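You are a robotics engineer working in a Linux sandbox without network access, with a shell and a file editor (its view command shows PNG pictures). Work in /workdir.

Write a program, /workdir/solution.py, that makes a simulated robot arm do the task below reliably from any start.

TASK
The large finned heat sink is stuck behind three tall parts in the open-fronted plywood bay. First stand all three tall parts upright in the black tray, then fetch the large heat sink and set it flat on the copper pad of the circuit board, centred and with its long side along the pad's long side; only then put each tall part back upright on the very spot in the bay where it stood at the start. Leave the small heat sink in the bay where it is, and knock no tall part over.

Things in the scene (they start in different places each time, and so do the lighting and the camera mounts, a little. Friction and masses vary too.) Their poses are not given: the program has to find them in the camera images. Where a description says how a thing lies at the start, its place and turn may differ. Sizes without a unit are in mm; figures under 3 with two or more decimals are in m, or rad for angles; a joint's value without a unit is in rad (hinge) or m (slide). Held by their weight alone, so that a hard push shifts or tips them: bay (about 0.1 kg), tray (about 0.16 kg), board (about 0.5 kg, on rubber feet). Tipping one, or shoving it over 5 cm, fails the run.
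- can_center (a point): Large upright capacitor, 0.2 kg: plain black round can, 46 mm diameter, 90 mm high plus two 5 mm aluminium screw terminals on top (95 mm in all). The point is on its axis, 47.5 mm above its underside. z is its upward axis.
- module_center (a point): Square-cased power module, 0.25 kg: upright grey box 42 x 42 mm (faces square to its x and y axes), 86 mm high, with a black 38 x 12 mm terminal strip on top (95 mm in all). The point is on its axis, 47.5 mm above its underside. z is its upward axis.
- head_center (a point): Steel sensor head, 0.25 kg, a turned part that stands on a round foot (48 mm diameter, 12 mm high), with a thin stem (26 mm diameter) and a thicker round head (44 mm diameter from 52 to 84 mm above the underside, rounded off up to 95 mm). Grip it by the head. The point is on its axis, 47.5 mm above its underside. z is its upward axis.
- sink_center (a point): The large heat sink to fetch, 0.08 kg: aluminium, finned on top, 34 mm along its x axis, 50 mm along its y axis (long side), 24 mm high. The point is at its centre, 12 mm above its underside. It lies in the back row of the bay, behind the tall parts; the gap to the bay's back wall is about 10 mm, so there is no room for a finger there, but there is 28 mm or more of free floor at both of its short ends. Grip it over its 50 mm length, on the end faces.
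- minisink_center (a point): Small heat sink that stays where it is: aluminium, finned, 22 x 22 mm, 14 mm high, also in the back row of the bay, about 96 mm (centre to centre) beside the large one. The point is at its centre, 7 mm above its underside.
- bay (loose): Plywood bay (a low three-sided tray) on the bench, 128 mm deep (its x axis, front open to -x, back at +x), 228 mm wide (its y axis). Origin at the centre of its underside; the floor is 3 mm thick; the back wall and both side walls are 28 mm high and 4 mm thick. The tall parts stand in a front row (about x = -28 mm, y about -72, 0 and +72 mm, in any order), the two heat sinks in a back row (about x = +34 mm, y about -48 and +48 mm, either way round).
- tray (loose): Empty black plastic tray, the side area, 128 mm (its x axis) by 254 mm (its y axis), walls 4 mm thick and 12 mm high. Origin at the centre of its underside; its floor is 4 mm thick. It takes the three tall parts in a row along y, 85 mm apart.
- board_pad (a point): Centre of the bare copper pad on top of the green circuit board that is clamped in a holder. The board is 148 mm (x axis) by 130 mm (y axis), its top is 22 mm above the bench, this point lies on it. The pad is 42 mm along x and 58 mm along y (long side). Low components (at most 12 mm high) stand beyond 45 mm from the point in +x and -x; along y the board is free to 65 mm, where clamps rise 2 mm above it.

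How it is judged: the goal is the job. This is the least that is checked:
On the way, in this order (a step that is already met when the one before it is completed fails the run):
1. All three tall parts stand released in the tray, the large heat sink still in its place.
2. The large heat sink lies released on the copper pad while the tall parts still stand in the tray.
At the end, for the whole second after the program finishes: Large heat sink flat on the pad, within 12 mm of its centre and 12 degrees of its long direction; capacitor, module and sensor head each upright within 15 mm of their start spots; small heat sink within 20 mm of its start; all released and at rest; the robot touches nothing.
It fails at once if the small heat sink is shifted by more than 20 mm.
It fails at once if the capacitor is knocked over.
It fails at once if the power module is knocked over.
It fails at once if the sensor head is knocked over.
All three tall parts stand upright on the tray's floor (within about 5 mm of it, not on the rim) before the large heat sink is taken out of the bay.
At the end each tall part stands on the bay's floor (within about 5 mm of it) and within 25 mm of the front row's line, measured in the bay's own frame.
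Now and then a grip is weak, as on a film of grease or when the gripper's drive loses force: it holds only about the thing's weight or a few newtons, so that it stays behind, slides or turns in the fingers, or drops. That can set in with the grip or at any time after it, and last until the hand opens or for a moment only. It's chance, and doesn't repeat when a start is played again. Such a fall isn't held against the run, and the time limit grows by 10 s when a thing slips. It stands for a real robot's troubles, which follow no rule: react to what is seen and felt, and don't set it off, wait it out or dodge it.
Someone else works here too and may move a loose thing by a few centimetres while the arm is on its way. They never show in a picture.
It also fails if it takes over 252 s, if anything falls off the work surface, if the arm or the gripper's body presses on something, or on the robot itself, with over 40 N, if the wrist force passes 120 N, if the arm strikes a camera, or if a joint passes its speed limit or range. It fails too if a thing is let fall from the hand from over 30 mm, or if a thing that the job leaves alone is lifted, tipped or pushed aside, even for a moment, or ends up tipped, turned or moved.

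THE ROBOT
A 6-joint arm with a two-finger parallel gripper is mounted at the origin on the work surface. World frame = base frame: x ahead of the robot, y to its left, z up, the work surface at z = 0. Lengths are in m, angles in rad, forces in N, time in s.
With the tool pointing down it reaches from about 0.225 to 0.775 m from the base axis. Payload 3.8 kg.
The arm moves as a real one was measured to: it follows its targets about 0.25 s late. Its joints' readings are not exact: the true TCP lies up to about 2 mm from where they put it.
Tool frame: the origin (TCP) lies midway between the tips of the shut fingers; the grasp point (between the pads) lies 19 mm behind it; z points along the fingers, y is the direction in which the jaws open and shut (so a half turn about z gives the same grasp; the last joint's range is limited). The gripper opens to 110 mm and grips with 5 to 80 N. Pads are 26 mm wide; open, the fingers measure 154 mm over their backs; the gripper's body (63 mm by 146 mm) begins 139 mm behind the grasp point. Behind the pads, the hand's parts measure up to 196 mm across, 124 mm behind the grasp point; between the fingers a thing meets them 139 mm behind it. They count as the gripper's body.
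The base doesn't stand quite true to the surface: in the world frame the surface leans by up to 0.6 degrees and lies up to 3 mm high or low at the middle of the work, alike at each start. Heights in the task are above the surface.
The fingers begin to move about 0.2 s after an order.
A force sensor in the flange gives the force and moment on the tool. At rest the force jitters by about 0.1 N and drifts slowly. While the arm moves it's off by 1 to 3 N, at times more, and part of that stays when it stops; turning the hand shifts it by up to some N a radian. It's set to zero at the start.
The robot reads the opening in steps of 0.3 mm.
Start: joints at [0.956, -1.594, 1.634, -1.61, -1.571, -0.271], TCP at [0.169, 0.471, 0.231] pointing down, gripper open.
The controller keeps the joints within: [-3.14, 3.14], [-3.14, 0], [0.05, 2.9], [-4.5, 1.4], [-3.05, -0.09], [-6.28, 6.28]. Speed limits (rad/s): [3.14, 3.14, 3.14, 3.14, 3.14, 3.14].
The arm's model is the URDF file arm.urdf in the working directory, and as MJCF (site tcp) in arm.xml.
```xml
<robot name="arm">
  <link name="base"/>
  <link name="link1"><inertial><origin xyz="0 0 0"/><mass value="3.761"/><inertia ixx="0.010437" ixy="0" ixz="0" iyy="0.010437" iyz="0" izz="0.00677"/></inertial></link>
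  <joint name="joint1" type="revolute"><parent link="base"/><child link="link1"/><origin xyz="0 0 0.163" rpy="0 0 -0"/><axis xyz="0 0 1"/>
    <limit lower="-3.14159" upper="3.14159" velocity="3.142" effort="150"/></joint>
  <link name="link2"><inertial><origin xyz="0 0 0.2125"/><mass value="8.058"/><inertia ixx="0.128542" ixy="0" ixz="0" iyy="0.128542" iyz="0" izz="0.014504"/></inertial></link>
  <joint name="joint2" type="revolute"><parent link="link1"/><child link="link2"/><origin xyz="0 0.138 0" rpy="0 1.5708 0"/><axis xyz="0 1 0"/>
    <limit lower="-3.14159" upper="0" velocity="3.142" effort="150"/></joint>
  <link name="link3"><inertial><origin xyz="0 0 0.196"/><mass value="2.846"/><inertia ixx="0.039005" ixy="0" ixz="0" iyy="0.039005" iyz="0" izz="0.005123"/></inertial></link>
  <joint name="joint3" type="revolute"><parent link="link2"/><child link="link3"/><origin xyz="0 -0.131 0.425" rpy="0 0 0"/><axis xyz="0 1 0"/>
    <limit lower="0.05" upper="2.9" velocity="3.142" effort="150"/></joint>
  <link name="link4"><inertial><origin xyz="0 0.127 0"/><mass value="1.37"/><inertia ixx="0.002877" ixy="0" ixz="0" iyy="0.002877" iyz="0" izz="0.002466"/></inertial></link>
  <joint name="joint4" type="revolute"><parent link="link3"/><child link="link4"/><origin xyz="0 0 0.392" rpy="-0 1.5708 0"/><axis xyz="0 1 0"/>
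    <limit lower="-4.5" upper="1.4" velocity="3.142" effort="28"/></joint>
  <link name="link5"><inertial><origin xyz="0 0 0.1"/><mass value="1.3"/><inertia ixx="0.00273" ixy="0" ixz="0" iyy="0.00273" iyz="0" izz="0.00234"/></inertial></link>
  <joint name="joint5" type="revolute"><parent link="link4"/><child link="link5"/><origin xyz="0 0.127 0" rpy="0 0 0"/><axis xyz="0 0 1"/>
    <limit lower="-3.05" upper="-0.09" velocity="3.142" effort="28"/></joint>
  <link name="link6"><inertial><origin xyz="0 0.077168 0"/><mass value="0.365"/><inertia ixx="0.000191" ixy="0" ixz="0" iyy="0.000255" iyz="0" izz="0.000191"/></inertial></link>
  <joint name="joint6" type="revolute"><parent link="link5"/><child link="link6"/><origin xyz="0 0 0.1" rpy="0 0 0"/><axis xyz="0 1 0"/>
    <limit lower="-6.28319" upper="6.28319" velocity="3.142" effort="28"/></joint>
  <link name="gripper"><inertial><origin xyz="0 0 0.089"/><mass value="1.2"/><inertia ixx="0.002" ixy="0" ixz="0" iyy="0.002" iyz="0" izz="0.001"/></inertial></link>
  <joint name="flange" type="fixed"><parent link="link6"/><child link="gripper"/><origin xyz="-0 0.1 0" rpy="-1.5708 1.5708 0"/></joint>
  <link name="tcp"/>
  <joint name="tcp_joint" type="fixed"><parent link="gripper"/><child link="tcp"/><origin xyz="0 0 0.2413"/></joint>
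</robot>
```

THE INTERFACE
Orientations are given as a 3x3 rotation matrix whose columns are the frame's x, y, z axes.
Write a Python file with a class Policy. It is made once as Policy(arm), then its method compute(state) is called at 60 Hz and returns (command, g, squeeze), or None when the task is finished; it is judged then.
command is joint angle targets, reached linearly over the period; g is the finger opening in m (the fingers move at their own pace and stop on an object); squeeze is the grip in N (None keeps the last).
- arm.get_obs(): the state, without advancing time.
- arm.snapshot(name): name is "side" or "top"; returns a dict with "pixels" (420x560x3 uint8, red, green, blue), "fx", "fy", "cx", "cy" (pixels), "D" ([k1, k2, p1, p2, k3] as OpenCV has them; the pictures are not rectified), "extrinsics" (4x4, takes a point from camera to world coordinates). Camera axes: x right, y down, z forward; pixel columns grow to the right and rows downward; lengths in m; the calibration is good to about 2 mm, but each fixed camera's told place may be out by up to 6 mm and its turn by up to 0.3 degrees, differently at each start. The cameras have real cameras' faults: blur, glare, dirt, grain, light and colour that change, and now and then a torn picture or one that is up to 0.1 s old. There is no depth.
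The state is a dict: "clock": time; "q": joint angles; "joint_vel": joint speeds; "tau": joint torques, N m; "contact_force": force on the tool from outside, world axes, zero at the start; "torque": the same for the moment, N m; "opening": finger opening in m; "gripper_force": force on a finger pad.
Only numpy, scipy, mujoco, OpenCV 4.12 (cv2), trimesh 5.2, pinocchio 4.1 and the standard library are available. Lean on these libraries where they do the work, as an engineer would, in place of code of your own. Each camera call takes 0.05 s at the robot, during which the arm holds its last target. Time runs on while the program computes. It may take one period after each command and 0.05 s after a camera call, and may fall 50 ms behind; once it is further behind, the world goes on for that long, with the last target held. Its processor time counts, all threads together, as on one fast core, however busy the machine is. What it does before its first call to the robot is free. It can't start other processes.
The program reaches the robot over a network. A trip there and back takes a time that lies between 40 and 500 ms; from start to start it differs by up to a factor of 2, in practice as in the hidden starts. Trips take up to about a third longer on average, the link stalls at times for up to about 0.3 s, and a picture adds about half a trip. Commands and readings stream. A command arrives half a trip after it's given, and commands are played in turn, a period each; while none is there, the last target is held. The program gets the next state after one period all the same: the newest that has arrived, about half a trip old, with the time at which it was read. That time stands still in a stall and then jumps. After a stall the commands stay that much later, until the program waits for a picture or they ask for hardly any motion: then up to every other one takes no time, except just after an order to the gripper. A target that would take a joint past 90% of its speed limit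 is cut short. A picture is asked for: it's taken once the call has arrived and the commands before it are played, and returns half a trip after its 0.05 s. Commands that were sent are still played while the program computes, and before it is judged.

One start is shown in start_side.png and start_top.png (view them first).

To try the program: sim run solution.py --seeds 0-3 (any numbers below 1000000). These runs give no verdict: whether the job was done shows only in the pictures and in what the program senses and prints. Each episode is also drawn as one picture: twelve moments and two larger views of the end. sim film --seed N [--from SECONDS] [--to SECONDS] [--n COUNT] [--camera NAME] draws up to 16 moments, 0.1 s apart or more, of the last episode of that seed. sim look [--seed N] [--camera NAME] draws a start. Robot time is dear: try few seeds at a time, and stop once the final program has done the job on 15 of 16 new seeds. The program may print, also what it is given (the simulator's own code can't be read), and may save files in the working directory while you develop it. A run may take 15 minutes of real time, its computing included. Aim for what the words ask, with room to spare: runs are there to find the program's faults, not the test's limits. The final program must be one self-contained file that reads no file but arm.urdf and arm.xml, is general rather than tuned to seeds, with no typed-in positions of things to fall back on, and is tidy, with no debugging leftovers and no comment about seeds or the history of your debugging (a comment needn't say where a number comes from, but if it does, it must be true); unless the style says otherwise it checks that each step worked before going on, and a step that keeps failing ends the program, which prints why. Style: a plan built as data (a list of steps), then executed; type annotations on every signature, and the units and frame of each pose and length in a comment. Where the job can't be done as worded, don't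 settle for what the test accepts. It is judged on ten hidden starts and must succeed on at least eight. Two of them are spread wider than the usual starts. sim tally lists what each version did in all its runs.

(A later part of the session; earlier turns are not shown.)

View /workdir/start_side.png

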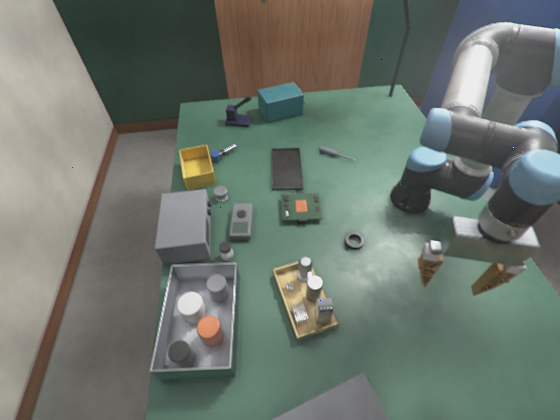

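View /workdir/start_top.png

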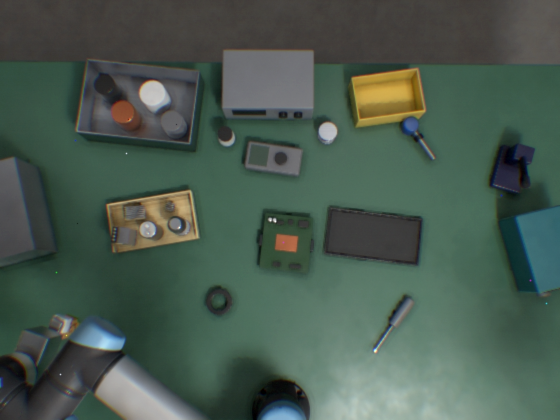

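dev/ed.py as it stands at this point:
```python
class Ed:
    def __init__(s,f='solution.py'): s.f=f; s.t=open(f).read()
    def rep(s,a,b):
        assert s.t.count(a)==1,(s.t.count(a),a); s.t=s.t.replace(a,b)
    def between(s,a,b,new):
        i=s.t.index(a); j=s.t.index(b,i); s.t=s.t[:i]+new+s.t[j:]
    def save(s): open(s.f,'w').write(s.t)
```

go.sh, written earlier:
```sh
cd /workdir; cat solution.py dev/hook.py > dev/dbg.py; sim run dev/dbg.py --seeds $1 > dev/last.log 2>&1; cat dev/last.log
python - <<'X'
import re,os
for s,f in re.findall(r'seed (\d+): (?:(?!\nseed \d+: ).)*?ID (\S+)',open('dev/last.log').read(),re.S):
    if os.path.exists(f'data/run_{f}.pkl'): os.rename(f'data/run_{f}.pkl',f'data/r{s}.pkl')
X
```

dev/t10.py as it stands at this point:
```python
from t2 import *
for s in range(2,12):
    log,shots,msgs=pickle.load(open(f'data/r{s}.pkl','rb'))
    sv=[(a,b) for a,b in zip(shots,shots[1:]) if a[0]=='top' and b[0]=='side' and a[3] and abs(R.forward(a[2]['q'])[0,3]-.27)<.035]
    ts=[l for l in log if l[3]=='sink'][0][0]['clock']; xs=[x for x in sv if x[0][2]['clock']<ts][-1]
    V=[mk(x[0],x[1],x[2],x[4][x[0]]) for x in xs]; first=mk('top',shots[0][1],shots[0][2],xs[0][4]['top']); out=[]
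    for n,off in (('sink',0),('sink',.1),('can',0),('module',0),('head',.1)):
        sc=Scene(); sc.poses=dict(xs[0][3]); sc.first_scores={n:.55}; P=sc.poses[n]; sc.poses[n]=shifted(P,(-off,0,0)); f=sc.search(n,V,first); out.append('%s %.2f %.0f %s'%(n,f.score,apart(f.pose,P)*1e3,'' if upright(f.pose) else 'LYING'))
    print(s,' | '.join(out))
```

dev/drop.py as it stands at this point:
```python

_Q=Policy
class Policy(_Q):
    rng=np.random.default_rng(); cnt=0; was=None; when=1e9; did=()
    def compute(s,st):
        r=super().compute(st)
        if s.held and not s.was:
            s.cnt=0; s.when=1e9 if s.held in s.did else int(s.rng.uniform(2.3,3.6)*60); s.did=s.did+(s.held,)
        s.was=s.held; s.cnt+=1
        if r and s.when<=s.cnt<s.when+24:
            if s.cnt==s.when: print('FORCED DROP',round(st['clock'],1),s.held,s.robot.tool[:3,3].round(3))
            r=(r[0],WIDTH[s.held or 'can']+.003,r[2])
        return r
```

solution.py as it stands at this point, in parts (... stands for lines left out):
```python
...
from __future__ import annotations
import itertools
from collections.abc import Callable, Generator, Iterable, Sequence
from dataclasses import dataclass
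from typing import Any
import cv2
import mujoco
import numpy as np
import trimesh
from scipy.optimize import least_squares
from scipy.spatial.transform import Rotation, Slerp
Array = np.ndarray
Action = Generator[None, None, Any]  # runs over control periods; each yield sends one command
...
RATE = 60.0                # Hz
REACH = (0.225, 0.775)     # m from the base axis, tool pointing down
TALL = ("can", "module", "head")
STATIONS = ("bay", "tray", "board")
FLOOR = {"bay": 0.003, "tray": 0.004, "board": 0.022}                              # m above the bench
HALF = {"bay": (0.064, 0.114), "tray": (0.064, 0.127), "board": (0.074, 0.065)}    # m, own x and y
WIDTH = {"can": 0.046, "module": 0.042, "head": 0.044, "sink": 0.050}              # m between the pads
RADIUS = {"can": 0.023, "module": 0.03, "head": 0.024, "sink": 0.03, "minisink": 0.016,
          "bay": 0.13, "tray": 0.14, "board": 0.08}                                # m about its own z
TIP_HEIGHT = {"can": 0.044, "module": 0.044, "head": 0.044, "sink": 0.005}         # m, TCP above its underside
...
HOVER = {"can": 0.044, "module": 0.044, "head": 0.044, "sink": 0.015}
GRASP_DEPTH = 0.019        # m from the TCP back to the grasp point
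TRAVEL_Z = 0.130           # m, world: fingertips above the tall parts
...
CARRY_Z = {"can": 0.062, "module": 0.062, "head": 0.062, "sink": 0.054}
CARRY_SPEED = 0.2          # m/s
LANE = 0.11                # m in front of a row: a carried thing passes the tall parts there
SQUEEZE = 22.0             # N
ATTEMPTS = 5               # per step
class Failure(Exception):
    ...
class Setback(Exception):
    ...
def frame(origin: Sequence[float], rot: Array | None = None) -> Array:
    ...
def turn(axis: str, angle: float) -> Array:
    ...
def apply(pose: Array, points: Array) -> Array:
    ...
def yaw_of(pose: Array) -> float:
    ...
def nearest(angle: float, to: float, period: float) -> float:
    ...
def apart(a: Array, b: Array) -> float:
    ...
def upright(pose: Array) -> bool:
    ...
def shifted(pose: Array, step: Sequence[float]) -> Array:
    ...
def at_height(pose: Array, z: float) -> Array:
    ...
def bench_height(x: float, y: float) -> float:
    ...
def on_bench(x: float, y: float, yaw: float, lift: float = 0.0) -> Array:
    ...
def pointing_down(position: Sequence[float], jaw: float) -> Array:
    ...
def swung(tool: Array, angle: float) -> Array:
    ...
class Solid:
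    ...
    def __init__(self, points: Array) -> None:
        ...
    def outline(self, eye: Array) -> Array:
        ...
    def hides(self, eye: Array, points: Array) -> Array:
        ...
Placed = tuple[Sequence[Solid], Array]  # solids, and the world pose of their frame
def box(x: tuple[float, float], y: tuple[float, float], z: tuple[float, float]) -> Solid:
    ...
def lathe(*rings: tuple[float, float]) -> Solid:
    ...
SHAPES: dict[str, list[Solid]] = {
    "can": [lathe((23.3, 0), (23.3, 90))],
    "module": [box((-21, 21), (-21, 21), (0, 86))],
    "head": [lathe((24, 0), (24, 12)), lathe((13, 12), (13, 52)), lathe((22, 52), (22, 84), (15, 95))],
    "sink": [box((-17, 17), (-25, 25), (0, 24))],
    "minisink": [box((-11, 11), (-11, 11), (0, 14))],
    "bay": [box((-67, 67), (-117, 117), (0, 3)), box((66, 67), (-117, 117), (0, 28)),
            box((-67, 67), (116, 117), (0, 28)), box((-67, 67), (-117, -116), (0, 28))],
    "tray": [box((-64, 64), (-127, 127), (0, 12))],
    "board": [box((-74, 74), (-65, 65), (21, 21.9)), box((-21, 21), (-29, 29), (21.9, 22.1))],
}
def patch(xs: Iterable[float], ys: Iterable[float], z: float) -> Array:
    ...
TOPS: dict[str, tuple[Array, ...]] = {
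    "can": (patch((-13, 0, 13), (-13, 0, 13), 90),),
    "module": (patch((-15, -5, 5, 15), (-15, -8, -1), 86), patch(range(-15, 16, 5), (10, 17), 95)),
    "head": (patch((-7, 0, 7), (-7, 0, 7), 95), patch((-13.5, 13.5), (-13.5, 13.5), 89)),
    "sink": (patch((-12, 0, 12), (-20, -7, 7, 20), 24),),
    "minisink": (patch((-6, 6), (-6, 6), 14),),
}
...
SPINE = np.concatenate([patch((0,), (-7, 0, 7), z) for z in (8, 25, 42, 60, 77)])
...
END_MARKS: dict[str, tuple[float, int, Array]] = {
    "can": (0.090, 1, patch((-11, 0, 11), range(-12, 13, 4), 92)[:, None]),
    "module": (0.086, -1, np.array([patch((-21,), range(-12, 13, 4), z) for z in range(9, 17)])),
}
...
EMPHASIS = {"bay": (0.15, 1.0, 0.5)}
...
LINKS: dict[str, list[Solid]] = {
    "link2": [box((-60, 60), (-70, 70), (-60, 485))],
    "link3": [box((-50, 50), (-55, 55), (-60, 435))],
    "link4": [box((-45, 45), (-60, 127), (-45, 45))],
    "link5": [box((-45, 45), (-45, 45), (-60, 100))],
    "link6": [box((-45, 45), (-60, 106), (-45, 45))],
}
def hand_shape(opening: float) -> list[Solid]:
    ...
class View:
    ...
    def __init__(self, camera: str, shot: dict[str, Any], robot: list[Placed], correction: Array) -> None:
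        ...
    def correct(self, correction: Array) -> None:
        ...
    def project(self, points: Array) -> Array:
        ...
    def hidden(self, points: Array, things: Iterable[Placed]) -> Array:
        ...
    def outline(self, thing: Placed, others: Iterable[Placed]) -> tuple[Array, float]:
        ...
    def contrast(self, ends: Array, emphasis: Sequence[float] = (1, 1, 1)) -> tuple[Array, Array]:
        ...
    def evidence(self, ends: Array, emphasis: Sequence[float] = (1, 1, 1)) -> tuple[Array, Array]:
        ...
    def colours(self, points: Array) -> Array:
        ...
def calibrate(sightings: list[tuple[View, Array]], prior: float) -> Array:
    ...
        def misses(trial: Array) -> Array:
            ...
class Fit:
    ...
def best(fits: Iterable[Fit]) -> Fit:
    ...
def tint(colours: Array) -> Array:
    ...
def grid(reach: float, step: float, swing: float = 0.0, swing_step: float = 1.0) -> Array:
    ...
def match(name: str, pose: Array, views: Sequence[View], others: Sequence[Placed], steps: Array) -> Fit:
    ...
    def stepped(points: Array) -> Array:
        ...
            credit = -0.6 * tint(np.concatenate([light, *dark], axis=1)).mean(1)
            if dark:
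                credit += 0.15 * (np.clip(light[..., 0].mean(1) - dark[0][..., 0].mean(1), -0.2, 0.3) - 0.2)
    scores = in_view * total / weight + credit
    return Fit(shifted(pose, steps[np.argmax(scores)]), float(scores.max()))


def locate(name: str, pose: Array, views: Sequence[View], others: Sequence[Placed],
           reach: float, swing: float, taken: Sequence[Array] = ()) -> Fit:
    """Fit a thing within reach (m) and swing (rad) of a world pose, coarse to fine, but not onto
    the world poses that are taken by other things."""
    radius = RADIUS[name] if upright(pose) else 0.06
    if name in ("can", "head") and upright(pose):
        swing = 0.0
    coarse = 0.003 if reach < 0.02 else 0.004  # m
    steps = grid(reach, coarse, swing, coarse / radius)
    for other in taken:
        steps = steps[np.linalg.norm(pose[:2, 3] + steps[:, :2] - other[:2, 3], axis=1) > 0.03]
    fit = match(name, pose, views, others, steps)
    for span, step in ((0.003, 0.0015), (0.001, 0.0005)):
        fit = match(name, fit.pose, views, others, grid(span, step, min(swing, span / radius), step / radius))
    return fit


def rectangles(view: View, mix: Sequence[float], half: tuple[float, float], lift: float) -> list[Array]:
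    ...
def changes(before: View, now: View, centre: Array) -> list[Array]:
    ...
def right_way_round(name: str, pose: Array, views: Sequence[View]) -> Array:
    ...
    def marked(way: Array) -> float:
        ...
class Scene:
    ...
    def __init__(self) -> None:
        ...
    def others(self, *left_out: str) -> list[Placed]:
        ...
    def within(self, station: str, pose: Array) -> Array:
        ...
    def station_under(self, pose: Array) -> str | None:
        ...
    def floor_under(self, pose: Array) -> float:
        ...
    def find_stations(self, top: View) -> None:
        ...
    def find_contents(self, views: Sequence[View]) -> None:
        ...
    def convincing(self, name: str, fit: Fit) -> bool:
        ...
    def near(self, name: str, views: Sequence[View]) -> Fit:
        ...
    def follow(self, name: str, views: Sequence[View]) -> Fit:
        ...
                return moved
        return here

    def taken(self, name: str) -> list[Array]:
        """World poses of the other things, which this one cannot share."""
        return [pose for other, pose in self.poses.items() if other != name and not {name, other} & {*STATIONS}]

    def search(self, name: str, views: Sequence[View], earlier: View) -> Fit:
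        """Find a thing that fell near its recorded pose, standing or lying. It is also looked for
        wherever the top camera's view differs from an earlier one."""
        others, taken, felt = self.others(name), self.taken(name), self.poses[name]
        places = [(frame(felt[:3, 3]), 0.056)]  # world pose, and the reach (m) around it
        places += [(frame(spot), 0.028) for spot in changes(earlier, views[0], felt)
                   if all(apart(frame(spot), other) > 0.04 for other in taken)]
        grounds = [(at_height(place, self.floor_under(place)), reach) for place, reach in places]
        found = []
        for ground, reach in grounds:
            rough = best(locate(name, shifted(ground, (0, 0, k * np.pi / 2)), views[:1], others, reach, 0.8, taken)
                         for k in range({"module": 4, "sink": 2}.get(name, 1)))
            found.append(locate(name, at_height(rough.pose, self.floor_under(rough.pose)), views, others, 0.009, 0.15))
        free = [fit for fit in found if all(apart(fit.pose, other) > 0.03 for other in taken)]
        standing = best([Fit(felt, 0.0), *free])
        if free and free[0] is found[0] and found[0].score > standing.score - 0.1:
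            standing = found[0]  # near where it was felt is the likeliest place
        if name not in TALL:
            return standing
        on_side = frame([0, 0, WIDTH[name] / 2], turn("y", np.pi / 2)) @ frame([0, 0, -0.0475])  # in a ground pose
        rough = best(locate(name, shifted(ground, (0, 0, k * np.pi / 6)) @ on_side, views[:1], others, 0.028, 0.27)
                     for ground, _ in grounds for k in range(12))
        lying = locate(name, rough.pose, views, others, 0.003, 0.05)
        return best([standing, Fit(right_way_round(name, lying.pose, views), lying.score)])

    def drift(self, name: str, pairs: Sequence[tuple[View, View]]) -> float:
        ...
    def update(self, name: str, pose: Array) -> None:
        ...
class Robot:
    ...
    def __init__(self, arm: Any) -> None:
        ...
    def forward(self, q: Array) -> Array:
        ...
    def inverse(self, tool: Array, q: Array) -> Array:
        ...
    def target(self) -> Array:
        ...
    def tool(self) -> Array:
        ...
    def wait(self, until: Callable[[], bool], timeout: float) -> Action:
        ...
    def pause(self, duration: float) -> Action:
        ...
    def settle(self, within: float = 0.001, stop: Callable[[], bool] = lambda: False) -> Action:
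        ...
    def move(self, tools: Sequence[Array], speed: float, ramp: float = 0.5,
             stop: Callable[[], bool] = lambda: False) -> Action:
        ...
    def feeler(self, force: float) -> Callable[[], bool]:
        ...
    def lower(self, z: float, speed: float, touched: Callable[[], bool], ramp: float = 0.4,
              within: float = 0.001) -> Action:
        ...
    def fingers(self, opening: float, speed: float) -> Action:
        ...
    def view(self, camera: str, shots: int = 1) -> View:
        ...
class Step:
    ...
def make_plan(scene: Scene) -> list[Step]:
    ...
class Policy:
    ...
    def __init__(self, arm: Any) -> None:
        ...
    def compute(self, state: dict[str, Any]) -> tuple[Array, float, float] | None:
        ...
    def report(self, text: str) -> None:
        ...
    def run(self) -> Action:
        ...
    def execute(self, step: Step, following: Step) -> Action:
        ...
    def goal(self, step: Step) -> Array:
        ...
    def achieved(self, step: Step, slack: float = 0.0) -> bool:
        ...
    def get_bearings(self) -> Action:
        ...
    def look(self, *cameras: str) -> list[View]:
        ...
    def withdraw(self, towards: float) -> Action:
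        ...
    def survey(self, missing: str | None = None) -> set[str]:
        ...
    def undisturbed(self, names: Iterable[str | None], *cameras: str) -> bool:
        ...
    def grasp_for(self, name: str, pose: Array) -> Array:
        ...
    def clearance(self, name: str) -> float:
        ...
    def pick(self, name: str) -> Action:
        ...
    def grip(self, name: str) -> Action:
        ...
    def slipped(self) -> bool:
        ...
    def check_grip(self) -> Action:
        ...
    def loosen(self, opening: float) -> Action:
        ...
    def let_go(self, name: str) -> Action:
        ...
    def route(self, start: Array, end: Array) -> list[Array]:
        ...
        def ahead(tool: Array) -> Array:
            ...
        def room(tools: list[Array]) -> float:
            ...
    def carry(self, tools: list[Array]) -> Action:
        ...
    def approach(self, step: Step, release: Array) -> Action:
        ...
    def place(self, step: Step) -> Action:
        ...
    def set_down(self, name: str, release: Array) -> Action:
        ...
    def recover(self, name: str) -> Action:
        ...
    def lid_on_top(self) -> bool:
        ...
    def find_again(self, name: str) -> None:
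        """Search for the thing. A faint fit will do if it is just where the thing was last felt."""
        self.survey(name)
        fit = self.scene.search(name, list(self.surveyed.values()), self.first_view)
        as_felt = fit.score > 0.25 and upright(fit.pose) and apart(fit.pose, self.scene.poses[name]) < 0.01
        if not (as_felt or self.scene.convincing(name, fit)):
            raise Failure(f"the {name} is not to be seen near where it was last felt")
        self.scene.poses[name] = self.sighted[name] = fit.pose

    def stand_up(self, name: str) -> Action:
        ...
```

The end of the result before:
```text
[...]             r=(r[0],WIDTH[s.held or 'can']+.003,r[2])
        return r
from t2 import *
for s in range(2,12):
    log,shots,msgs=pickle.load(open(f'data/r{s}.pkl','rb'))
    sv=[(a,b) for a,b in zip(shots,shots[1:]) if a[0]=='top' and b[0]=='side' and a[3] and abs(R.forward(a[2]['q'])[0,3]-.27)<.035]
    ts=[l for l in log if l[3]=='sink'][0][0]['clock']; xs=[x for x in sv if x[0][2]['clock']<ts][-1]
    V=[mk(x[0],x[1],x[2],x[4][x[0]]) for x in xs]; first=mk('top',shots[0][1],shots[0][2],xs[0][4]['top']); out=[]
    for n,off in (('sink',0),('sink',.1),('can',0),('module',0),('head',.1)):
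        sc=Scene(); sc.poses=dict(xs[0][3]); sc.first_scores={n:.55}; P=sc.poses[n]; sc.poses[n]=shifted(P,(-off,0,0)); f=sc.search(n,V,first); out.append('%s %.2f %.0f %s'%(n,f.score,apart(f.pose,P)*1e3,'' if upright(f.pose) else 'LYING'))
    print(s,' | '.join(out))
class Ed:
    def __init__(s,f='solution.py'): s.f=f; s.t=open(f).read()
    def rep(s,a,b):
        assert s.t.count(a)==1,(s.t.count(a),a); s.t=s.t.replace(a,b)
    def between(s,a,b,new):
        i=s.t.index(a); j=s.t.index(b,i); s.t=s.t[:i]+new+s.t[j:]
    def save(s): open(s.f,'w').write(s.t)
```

```bash
cd /workdir && python - <<'X'
import sys; sys.path.insert(0,'dev')
from ed import Ed
e=Ed()
e.rep('''    def search(self, name: str, views: Sequence[View], earlier: View) -> Fit:
        """Find a thing that fell near its recorded pose, standing or lying. It is also looked for
        wherever the top camera's view differs from an earlier one."""''','''    def search(self, name: str, views: Sequence[View], earlier: View, sighted: Array) -> Fit:
        """Find a thing that fell near its recorded pose, standing or lying. It is also looked for at the
        world pose where it was last sighted, and wherever the top camera's view differs from an earlier one."""''')
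e.rep('''        places += [(frame(spot), 0.028) for spot in changes(earlier, views[0], felt)
''','''        places += [(frame(spot), 0.028) for spot in (sighted[:3, 3], *changes(earlier, views[0], felt))
''')
e.rep("list(self.surveyed.values()), self.first_view)","list(self.surveyed.values()), self.first_view, self.sighted[name])")
e.save()
X
sed -i 's/sc.search(n,V,first)/sc.search(n,V,first,P)/' dev/t10.py; grep -n "search(" dev/t9.py; awk 'length>120' solution.py; OMP_NUM_THREADS=1 python dev/t10.py 2>&1 | tail -12; cat dev/hook.py
```

```text
7:    sc=Scene(); sc.poses=dict(xs[0][3]); sc.first_scores={n:.57}; t0=time.time(); f=sc.search(n,V,first); print(s,n,round(f.score,2),upright(f.pose),f.pose[:3,3].round(3),round(time.time()-t0,1))
2 sink 0.58 0  | sink 0.58 0  | can 0.68 2  | module 0.63 4  | head 0.66 2 
3 sink 0.55 0  | sink 0.55 0  | can 0.67 1  | module 0.61 1  | head 0.61 3 
4 sink 0.57 0  | sink 0.57 0  | can 0.73 2  | module 0.61 2  | head 0.66 1 
5 sink 0.53 0  | sink 0.53 0  | can 0.66 1  | module 0.49 1  | head 0.60 2 
6 sink 0.65 0  | sink 0.65 0  | can 0.73 1  | module 0.61 1  | head 0.67 1 
7 sink 0.60 0  | sink 0.60 0  | can 0.69 1  | module 0.60 3  | head 0.67 0 
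8 sink 0.66 1  | sink 0.66 1  | can 0.79 2  | module 0.64 1  | head 0.70 0 
9 sink 0.48 1  | sink 0.50 250  | can 0.67 1  | module 0.59 1  | head 0.62 1 
10 sink 0.54 1  | sink 0.54 1  | can 0.69 1  | module 0.51 4  | head 0.58 2 
11 sink 0.38 1  | sink 0.38 1  | can 0.61 0  | module 0.46 3  | head 0.54 0 

import pickle as _pk, os as _os, time as _tm
_P=Policy
class Policy(_P):
    def __init__(s,arm):
        s.log=[]; s.shots=[]; s.msgs=[]; outer=s
        class A:
            def get_obs(_): return arm.get_obs()
            def snapshot(_,n):
                sh=arm.snapshot(n); outer.shots.append((n,sh,arm.get_obs(),{k:v.copy() for k,v in outer.scene.poses.items()},dict(outer.robot.corrections))); return sh
        super().__init__(A())
        f=s.scene.follow
        def follow(name,views):
            t=_tm.process_time(); r=f(name,views)
            s.msgs.append('%.1f %s sc %.2f r %.2f d %s cpu %.2f'%(s.robot.state['clock'],name,r.score,r.score/s.scene.first_scores[name],((r.pose-s.scene.poses[name])[:2,3]*1e3).round(1),_tm.process_time()-t)); return r
        s.scene.follow=follow
        g=s.scene.drift
        def drift(name,pairs):
            r=g(name,pairs); s.msgs.append('%.1f DRIFT %s %s %.1f'%(s.robot.state['clock'],name,[v.camera for v,_ in pairs],r*1e3)); return r
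        s.scene.drift=drift
        s.id='%d_%d'%(_tm.time(),_os.getpid()); print('ID',s.id); s.n=0
    def dump(s): _pk.dump((s.log,s.shots,s.msgs),open('/workdir/data/run_%s.pkl'%s.id,'wb'))
    def compute(s,st):
        try: r=super().compute(st)
        except Exception: s.dump(); raise
        s.log.append((st,s.robot.q.copy(),s.robot.opening,s.held))
        if r is None: s.dump()
        return r
```

```bash
cd /workdir && python - <<'X'
import sys; sys.path.insert(0,'dev')
from ed import Ed
e=Ed()
e.rep('''        standing = best([Fit(felt, 0.0), *free])
        if free and free[0] is found[0] and found[0].score > standing.score - 0.1:
            standing = found[0]  # near where it was felt is the likeliest place
''','''        likely = [fit for fit in free if apart(fit.pose, felt) < 0.08 or apart(fit.pose, sighted) < 0.02]
        standing, favourite = best([Fit(felt, 0.0), *free]), best([Fit(felt, -1.0), *likely])
        if favourite.score > standing.score - 0.1:
            standing = favourite
''')
e.save()
X
sed -i "s/f=sc.search(n,V,first)/f=sc.search(n,V,first,[x for x in shots if x[3]][0][3][n])/" dev/t9.py; cat dev/t9.py; OMP_NUM_THREADS=1 python dev/t10.py 2>&1 | tail -12; OMP_NUM_THREADS=1 python dev/t9.py 2>&1 | tail -20
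```

```text
from t2 import *
from fith import draw
A=[]
for s,t,n in ((812,190.3,'sink'),(812,57.2,'module'),(812,123.5,'can'),(813,97.9,'module'),(813,63.4,'module'),(815,27.8,'module'),(912,25.5,'head'),(913,32.5,'head'),(913,65,'module'),(914,57.1,'head'),(914,92.7,'sink'),(914,153.3,'module'),(914,189.7,'can'),(914,199.2,'can'),(915,27.4,'module')):
    log,shots,msgs=pickle.load(open(f'data/r{s}.pkl','rb')); xs=[x for x in shots if x[2]['clock']<=t+.1][-2:]
    V=[mk(x[0],x[1],x[2],x[4][x[0]]) for x in xs]; first=mk('top',shots[0][1],shots[0][2],xs[0][4]['top'])
    sc=Scene(); sc.poses=dict(xs[0][3]); sc.first_scores={n:.57}; t0=time.time(); f=sc.search(n,V,first,[x for x in shots if x[3]][0][3][n]); print(s,n,round(f.score,2),upright(f.pose),f.pose[:3,3].round(3),round(time.time()-t0,1))
    A.append(np.vstack([draw(v,np.concatenate([v.outline((SHAPES[n],f.pose),[])[0],apply(f.pose,[[[0,0,.09],[0,0,.12]]])]),apply(f.pose,[0,0,.045]),60,2.5*2/2 and 2) for v in V]))
cv2.imwrite('dev/a.png',np.hstack(A))
q=np.array([0.956, -1.594, 1.634, -1.61, -1.571, -0.271]); park=R.forward(q); x,y=.55*park[:2,3]/np.hypot(*park[:2,3]); rest=frame([x,y,.012],park[:3,:3])
for T in (rest,swung(rest,.4),swung(rest,np.pi/4),at_height(rest,.085),at_height(swung(rest,-np.pi/4),.05)):
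    q=R.inverse(T,q); R.forward(q); print(q.round(2),T[:3,2].round(2),R.data.body('link4').xpos.round(2),R.data.body('link6').xpos.round(2))
print(park[:3,:3].round(2))
2 sink 0.58 0  | sink 0.58 0  | can 0.68 2  | module 0.63 4  | head 0.66 2 
3 sink 0.55 0  | sink 0.55 0  | can 0.67 1  | module 0.61 1  | head 0.61 3 
4 sink 0.57 0  | sink 0.57 0  | can 0.73 2  | module 0.61 2  | head 0.66 1 
5 sink 0.53 0  | sink 0.53 0  | can 0.66 1  | module 0.49 1  | head 0.60 2 
6 sink 0.65 0  | sink 0.65 0  | can 0.73 1  | module 0.61 1  | head 0.67 1 
7 sink 0.60 0  | sink 0.60 0  | can 0.69 1  | module 0.60 3  | head 0.67 0 
8 sink 0.66 1  | sink 0.66 1  | can 0.79 2  | module 0.64 1  | head 0.70 0 
9 sink 0.48 1  | sink 0.48 1  | can 0.67 1  | module 0.59 1  | head 0.62 1 
10 sink 0.54 1  | sink 0.54 1  | can 0.69 1  | module 0.53 39  | head 0.58 2 
11 sink 0.38 1  | sink 0.38 1  | can 0.61 0  | module 0.46 3  | head 0.54 0 
813 module 0.4 True [0.189 0.526 0.003] 3.8
813 module 0.58 False [ 0.336 -0.256  0.021] 2.7
815 module 0.6 False [0.334 0.234 0.023] 3.4
912 head 0.52 False [ 0.414 -0.007  0.023] 3.3
913 head 0.62 True [ 0.347 -0.483 -0.   ] 4.0
913 module 0.61 False [ 0.392 -0.146  0.022] 3.4
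914 head 0.6 True [ 0.495 -0.356  0.004] 3.1
914 sink 0.55 True [ 0.391 -0.092  0.001] 0.6
914 module 0.54 True [ 0.494 -0.025  0.006] 2.5
914 can 0.58 False [ 0.599 -0.177  0.024] 1.5
914 can 0.55 False [ 0.517 -0.257  0.027] 2.0
915 module 0.54 False [0.293 0.273 0.023] 3.9
[ 0.98 -1.31  1.91 -2.17 -1.57 -0.25] [-0. -0. -1.] [0.24 0.36 0.35] [0.19 0.52 0.35]
[ 1.03 -1.04  1.48 -1.61 -1.65 -0.18] [-0.13 -0.37 -0.92] [0.29 0.49 0.37] [0.23 0.64 0.33]
[ 1.05 -0.72  1.01 -1.09 -1.69 -0.12] [-0.24 -0.67 -0.71] [0.34 0.61 0.33] [0.26 0.73 0.26]
[ 0.98 -1.4   1.8  -1.98 -1.57 -0.25] [-0. -0. -1.] [0.24 0.36 0.43] [0.19 0.52 0.43]
[ 0.8  -1.42  2.58 -3.47 -1.27 -0.31] [ 0.24  0.67 -0.71] [0.15 0.16 0.22] [0.11 0.3  0.29]
[[-0.34 -0.94 -0.  ]
 [-0.94  0.34 -0.  ]
 [ 0.    0.   -1.  ]]
```

```bash
cd /workdir && python - <<'X'
import sys; sys.path.insert(0,'dev')
from ed import Ed
e=Ed()
e.between('''        places = [(frame(felt[:3, 3]), 0.056)]''','''        if name not in TALL:
            return standing''','''        places = [(frame(felt[:3, 3]), 0.056), (frame(sighted[:3, 3]), 0.012)]  # world pose, and reach (m) around it
        places += [(frame(spot), 0.028) for spot in changes(earlier, views[0], felt)
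                   if all(apart(frame(spot), other) > 0.04 for other in taken)]
        grounds = [(at_height(place, self.floor_under(place)), reach) for place, reach in places]
        ranked = [(0.0, Fit(felt, 0.0))]
        for index, (ground, reach) in enumerate(grounds):
            rough = best(locate(name, shifted(ground, (0, 0, k * np.pi / 2)), views[:1], others, reach, 0.8, taken)
                         for k in range({"module": 4, "sink": 2}.get(name, 1)))
            fit = locate(name, at_height(rough.pose, self.floor_under(rough.pose)), views, others, 0.009, 0.15)
            if all(apart(fit.pose, other) > 0.03 for other in taken):
                ranked.append((fit.score + (0.1 if index < 2 else 0.0), fit))  # the first two places are likeliest
        standing = max(ranked, key=lambda entry: entry[0])[1]
''')
e.save()
X
awk 'length>120' solution.py; grep -n "def locate" -A16 solution.py | head -20; OMP_NUM_THREADS=1 python dev/t10.py 2>&1 | tail -12; OMP_NUM_THREADS=1 python dev/t9.py 2>&1 | head -15
```

```text
401:def locate(name: str, pose: Array, views: Sequence[View], others: Sequence[Placed],
402-           reach: float, swing: float, taken: Sequence[Array] = ()) -> Fit:
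403-    """Fit a thing within reach (m) and swing (rad) of a world pose, coarse to fine, but not onto
404-    the world poses that are taken by other things."""
405-    radius = RADIUS[name] if upright(pose) else 0.06
406-    if name in ("can", "head") and upright(pose):
407-        swing = 0.0
408-    coarse = 0.003 if reach < 0.02 else 0.004  # m
409-    steps = grid(reach, coarse, swing, coarse / radius)
410-    for other in taken:
411-        steps = steps[np.linalg.norm(pose[:2, 3] + steps[:, :2] - other[:2, 3], axis=1) > 0.03]
412-    fit = match(name, pose, views, others, steps)
413-    for span, step in ((0.003, 0.0015), (0.001, 0.0005)):
414-        fit = match(name, fit.pose, views, others, grid(span, step, min(swing, span / radius), step / radius))
415-    return fit
416-
417-
2 sink 0.58 0  | sink 0.58 0  | can 0.68 2  | module 0.63 4  | head 0.66 2 
3 sink 0.55 0  | sink 0.55 0  | can 0.67 1  | module 0.61 1  | head 0.61 3 
4 sink 0.57 0  | sink 0.57 0  | can 0.73 2  | module 0.61 2  | head 0.66 1 
5 sink 0.53 0  | sink 0.53 0  | can 0.66 1  | module 0.49 1  | head 0.60 2 
6 sink 0.65 0  | sink 0.65 0  | can 0.73 1  | module 0.61 1  | head 0.67 1 
7 sink 0.60 0  | sink 0.60 0  | can 0.69 1  | module 0.60 3  | head 0.67 0 
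8 sink 0.66 1  | sink 0.66 1  | can 0.79 2  | module 0.64 1  | head 0.70 0 
9 sink 0.48 1  | sink 0.48 1  | can 0.67 1  | module 0.59 1  | head 0.62 1 
10 sink 0.54 1  | sink 0.54 1  | can 0.69 1  | module 0.51 4  | head 0.58 2 
11 sink 0.38 1  | sink 0.38 1  | can 0.61 0  | module 0.46 3  | head 0.54 0 
812 sink 0.54 True [0.482 0.291 0.003] 0.6
812 module 0.63 False [ 0.411 -0.08   0.022] 4.0
812 can 0.63 False [ 0.387 -0.283  0.024] 1.8
813 module 0.4 True [0.189 0.526 0.003] 4.7
813 module 0.58 False [ 0.336 -0.256  0.021] 2.8
815 module 0.6 False [0.334 0.234 0.023] 4.0
912 head 0.52 False [ 0.414 -0.007  0.023] 3.7
913 head 0.62 True [ 0.347 -0.483 -0.   ] 4.1
913 module 0.61 False [ 0.392 -0.146  0.022] 3.7
914 head 0.6 True [ 0.495 -0.356  0.004] 3.3
914 sink 0.55 True [ 0.391 -0.092  0.001] 0.6
914 module 0.54 True [ 0.494 -0.025  0.006] 2.7
914 can 0.58 False [ 0.599 -0.177  0.024] 1.6
914 can 0.55 False [ 0.517 -0.257  0.027] 2.9
915 module 0.54 False [0.293 0.273 0.023] 5.0
```

```bash
cd /workdir && python - <<'X'
import sys; sys.path.insert(0,'dev')
from ed import Ed
e=Ed()
e.between('''        places = [(frame(felt[:3, 3]), 0.056), (frame''','''        if name not in TALL:
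            return standing''','''        # Each place: a world point (m), the reach (m) around it, and a score bonus if it is a likely one.
        places = [(sighted[:3, 3], 0.012, 0.1), *((spot, 0.028, 0.0) for spot in changes(earlier, views[0], felt))]
        places = [place for place in places if all(apart(frame(place[0]), other) > 0.04 for other in taken)]
        grounds, ranked = [], [(0.0, Fit(felt, 0.0))]
        for spot, reach, bonus in [(felt[:3, 3], 0.056, 0.1), *places]:
            ground = at_height(frame(spot), self.floor_under(frame(spot)))
            grounds.append(ground)
            rough = best(locate(name, shifted(ground, (0, 0, k * np.pi / 2)), views[:1], others, reach, 0.8, taken)
                         for k in range({"module": 4, "sink": 2}.get(name, 1)))
            fit = locate(name, at_height(rough.pose, self.floor_under(rough.pose)), views, others, 0.009, 0.15)
            if all(apart(fit.pose, other) > 0.03 for other in taken):
                ranked.append((fit.score + bonus, fit))
        standing = max(ranked, key=lambda entry: entry[0])[1]
''')
e.rep("for ground, _ in grounds for k","for ground in grounds for k")
e.save()
X
awk 'length>120' solution.py; OMP_NUM_THREADS=1 python dev/t10.py 2>&1 | tail -12; OMP_NUM_THREADS=1 python dev/t9.py 2>&1 | head -15
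cat > dev/sinkweak.py <<'X'

_Q=Policy
class Policy(_Q):
    # sink only: first grip reported weak at the lift, second grip let go mid-carry
    cnt=0; was=None; n_=0; when=int(np.random.default_rng().uniform(2.0,4.0)*60)
    def compute(s,st):
        r=super().compute(st)
        if s.held=='sink' and not s.was: s.cnt=0; s.n_+=1
        s.was=s.held; s.cnt+=1
        if s.held=='sink' and s.n_==1 and s.cnt==20: s.weakened=True; print('FORCED WEAK')
        if r and s.n_==2 and s.when<=s.cnt<s.when+24:
            if s.cnt==s.when: print('FORCED DROP',round(st['clock'],1),s.held,s.robot.tool[:3,3].round(3))
            r=(r[0],WIDTH['sink']+.003,r[2])
        return r
X
```

```bash
cd /workdir && bash dev/go.sh 104-105 dev/sinkweak.py
```

```text
2 sink 0.58 0  | sink 0.58 0  | can 0.68 2  | module 0.63 4  | head 0.66 2 
3 sink 0.55 0  | sink 0.55 0  | can 0.67 1  | module 0.61 1  | head 0.61 3 
4 sink 0.57 0  | sink 0.57 0  | can 0.73 2  | module 0.61 2  | head 0.66 1 
5 sink 0.53 0  | sink 0.53 0  | can 0.66 1  | module 0.49 1  | head 0.60 2 
6 sink 0.65 0  | sink 0.65 0  | can 0.73 1  | module 0.61 1  | head 0.67 1 
7 sink 0.60 0  | sink 0.60 0  | can 0.69 1  | module 0.60 3  | head 0.67 0 
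8 sink 0.66 1  | sink 0.66 1  | can 0.79 2  | module 0.64 1  | head 0.70 0 
9 sink 0.48 1  | sink 0.48 1  | can 0.67 1  | module 0.59 1  | head 0.62 1 
10 sink 0.54 1  | sink 0.54 1  | can 0.69 1  | module 0.51 4  | head 0.58 2 
11 sink 0.38 1  | sink 0.38 1  | can 0.61 0  | module 0.46 3  | head 0.54 0 
812 sink 0.54 True [0.482 0.291 0.003] 0.7
812 module 0.63 False [ 0.411 -0.08   0.022] 3.9
812 can 0.63 False [ 0.387 -0.283  0.024] 2.6
813 module 0.4 True [0.189 0.526 0.003] 6.3
813 module 0.58 False [ 0.336 -0.256  0.021] 3.5
815 module 0.6 False [0.334 0.234 0.023] 3.9
912 head 0.52 False [ 0.414 -0.007  0.023] 5.2
913 head 0.62 True [ 0.347 -0.483 -0.   ] 4.4
913 module 0.61 False [ 0.392 -0.146  0.022] 3.5
914 head 0.6 True [ 0.495 -0.356  0.004] 3.7
914 sink 0.55 True [ 0.391 -0.092  0.001] 0.6
914 module 0.54 True [ 0.494 -0.025  0.006] 2.9
914 can 0.58 False [ 0.599 -0.177  0.024] 1.5
914 can 0.55 False [ 0.517 -0.257  0.027] 1.9
915 module 0.54 False [0.293 0.273 0.023] 3.8
```

```text
seed 104: ran (172.93 s, 4.63 s of it while the program computed)
  peaks (forces smoothed over 0.04 s; joint_speed as a share of its limit): {'wrist_N': 36.33, 'joint_speed': 0.56}
  printed:
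    ID 1799225720_16588
    [ 32.4 s] the head is seen 1.0 mm from its spot on the tray
    [ 50.3 s] the can is seen 1.1 mm from its spot on the tray
    [ 67.1 s] the module is seen 4.5 mm from its spot on the tray
    FORCED WEAK
    [ 82.3 s] sink: the grip was weak, so it was put back
    FORCED DROP 93.3 sink [0.483 0.233 0.059]
    [ 95.8 s] sink: it slipped out of the fingers
    [117.6 s] the sink is seen 3.6 mm from its spot on the board
    [133.6 s] the module is seen 0.5 mm from its spot on the bay
    [152.1 s] the can is seen 1.8 mm from its spot on the bay
    [171.1 s] the head is seen 0.3 mm from its spot on the bay
    [171.1 s] done
seed 105: ran (135.16 s, 4.83 s of it while the program computed)
  peaks (forces smoothed over 0.04 s; joint_speed as a share of its limit): {'wrist_N': 40.72, 'joint_speed': 0.56}; upsets: ['tray was moved 29 mm at 2.8 s']
  printed:
    ID 1799225720_16587
    [ 31.2 s] the head is seen 2.5 mm from its spot on the tray
    [ 51.6 s] the can is seen 4.1 mm from its spot on the tray
    [ 72.2 s] the module is seen 2.5 mm from its spot on the tray
    FORCED WEAK
    [ 86.0 s] sink: the grip was weak, so it was put back
    FORCED DROP 99.5 sink [ 0.466 -0.268  0.059]
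    [102.0 s] sink: it slipped out of the fingers
    [112.6 s] sink: the fingers met something on the way down
    [123.2 s] sink: the fingers met something on the way down
    [133.5 s] sink: the fingers met something on the way down
    [133.5 s] stopped: the sink could not be brought to the board in 5 attempts
seed 104 drawn, picture: /workdir/pics/film_62_104.png
seed 105 drawn, picture: /workdir/pics/film_62_105.png
2 run
```

View /workdir/pics/film_62_105.png

```bash
cd /workdir && cat dev/lg.py; python dev/lg.py 105 99 103 0.2; python dev/lg.py 105 108 113 0.2; sim film --seed 105 --from 99 --to 113 --n 12
```

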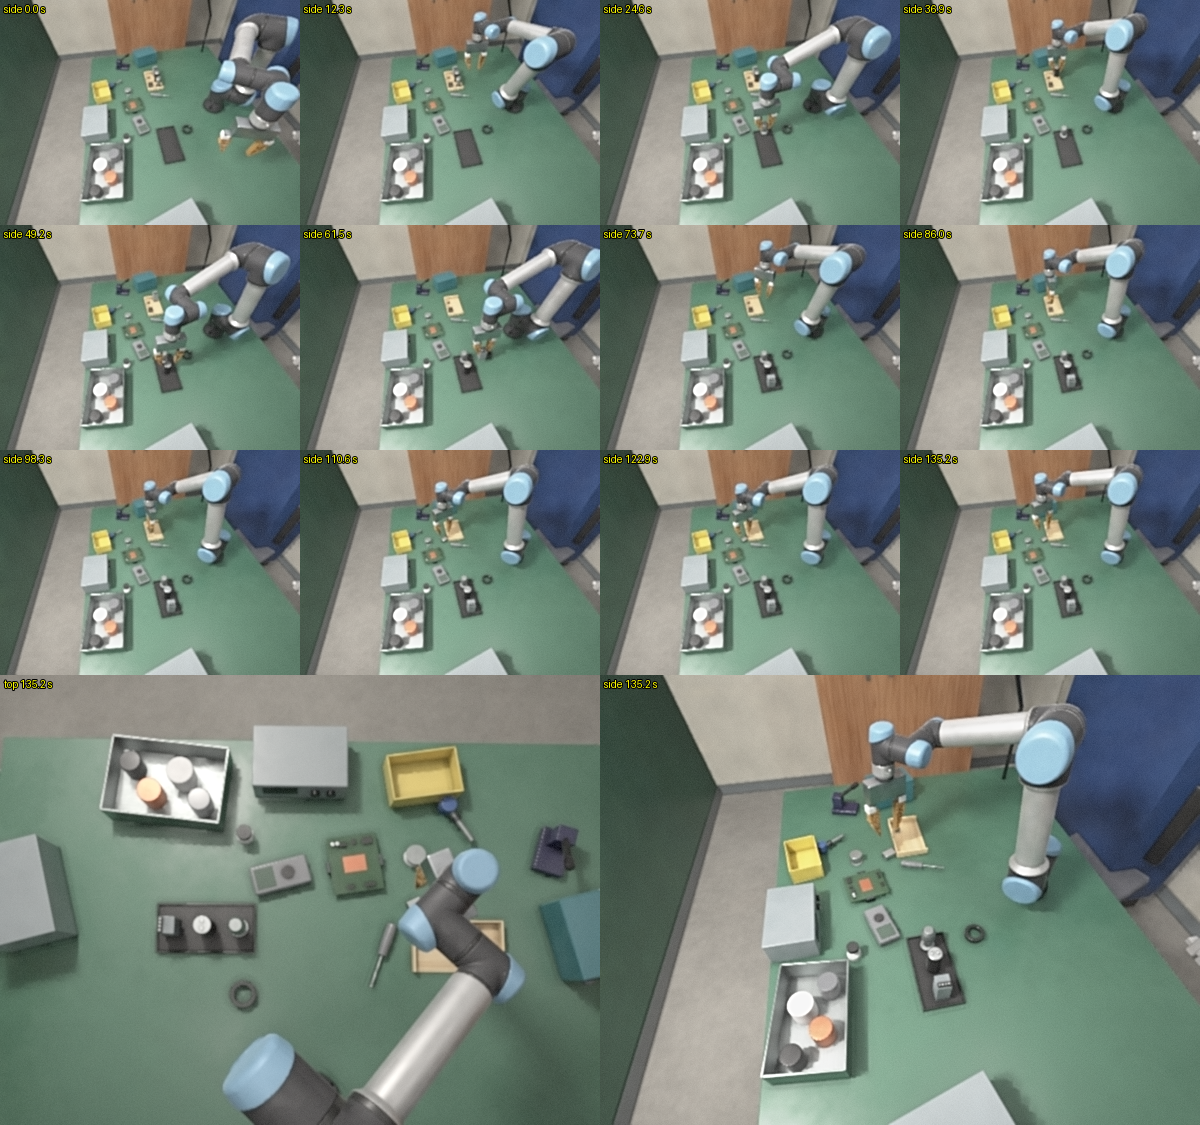

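```text
from t2 import *
s=sys.argv[1]; log,shots,msgs=pickle.load(open(f'data/r{s}.pkl','rb'))
if len(sys.argv)==2: print('\n'.join(msgs))
else:
    a,b,k=map(float,sys.argv[2:5])
    for st,q,g,h in [l for l in log if a<=l[0]['clock']<=b][::int(k)]:
        print('%.2f'%st['clock'],(R.forward(q)[:3,3]*1e3).round(1),(R.forward(st['q'])[:3,3]*1e3).round(1),'F',st['contact_force'].round(1),'T',st['torque'].round(2),'g %.1f/%.1f gf %.1f'%(g*1e3,st['opening']*1e3,st['gripper_force']),h)
picture: /workdir/pics/part_7_105.png
Traceback (most recent call last):
  File "/workdir/dev/lg.py", line 6, in <module>
    for st,q,g,h in [l for l in log if a<=l[0]['clock']<=b][::int(k)]:
                    ~~~~~~~~~~~~~~~~~~~~~~~~~~~~~~~~~~~~~~~^^^^^^^^^^
ValueError: slice step cannot be zero
Traceback (most recent call last):
  File "/workdir/dev/lg.py", line 6, in <module>
    for st,q,g,h in [l for l in log if a<=l[0]['clock']<=b][::int(k)]:
                    ~~~~~~~~~~~~~~~~~~~~~~~~~~~~~~~~~~~~~~~^^^^^^^^^^
ValueError: slice step cannot be zero
```

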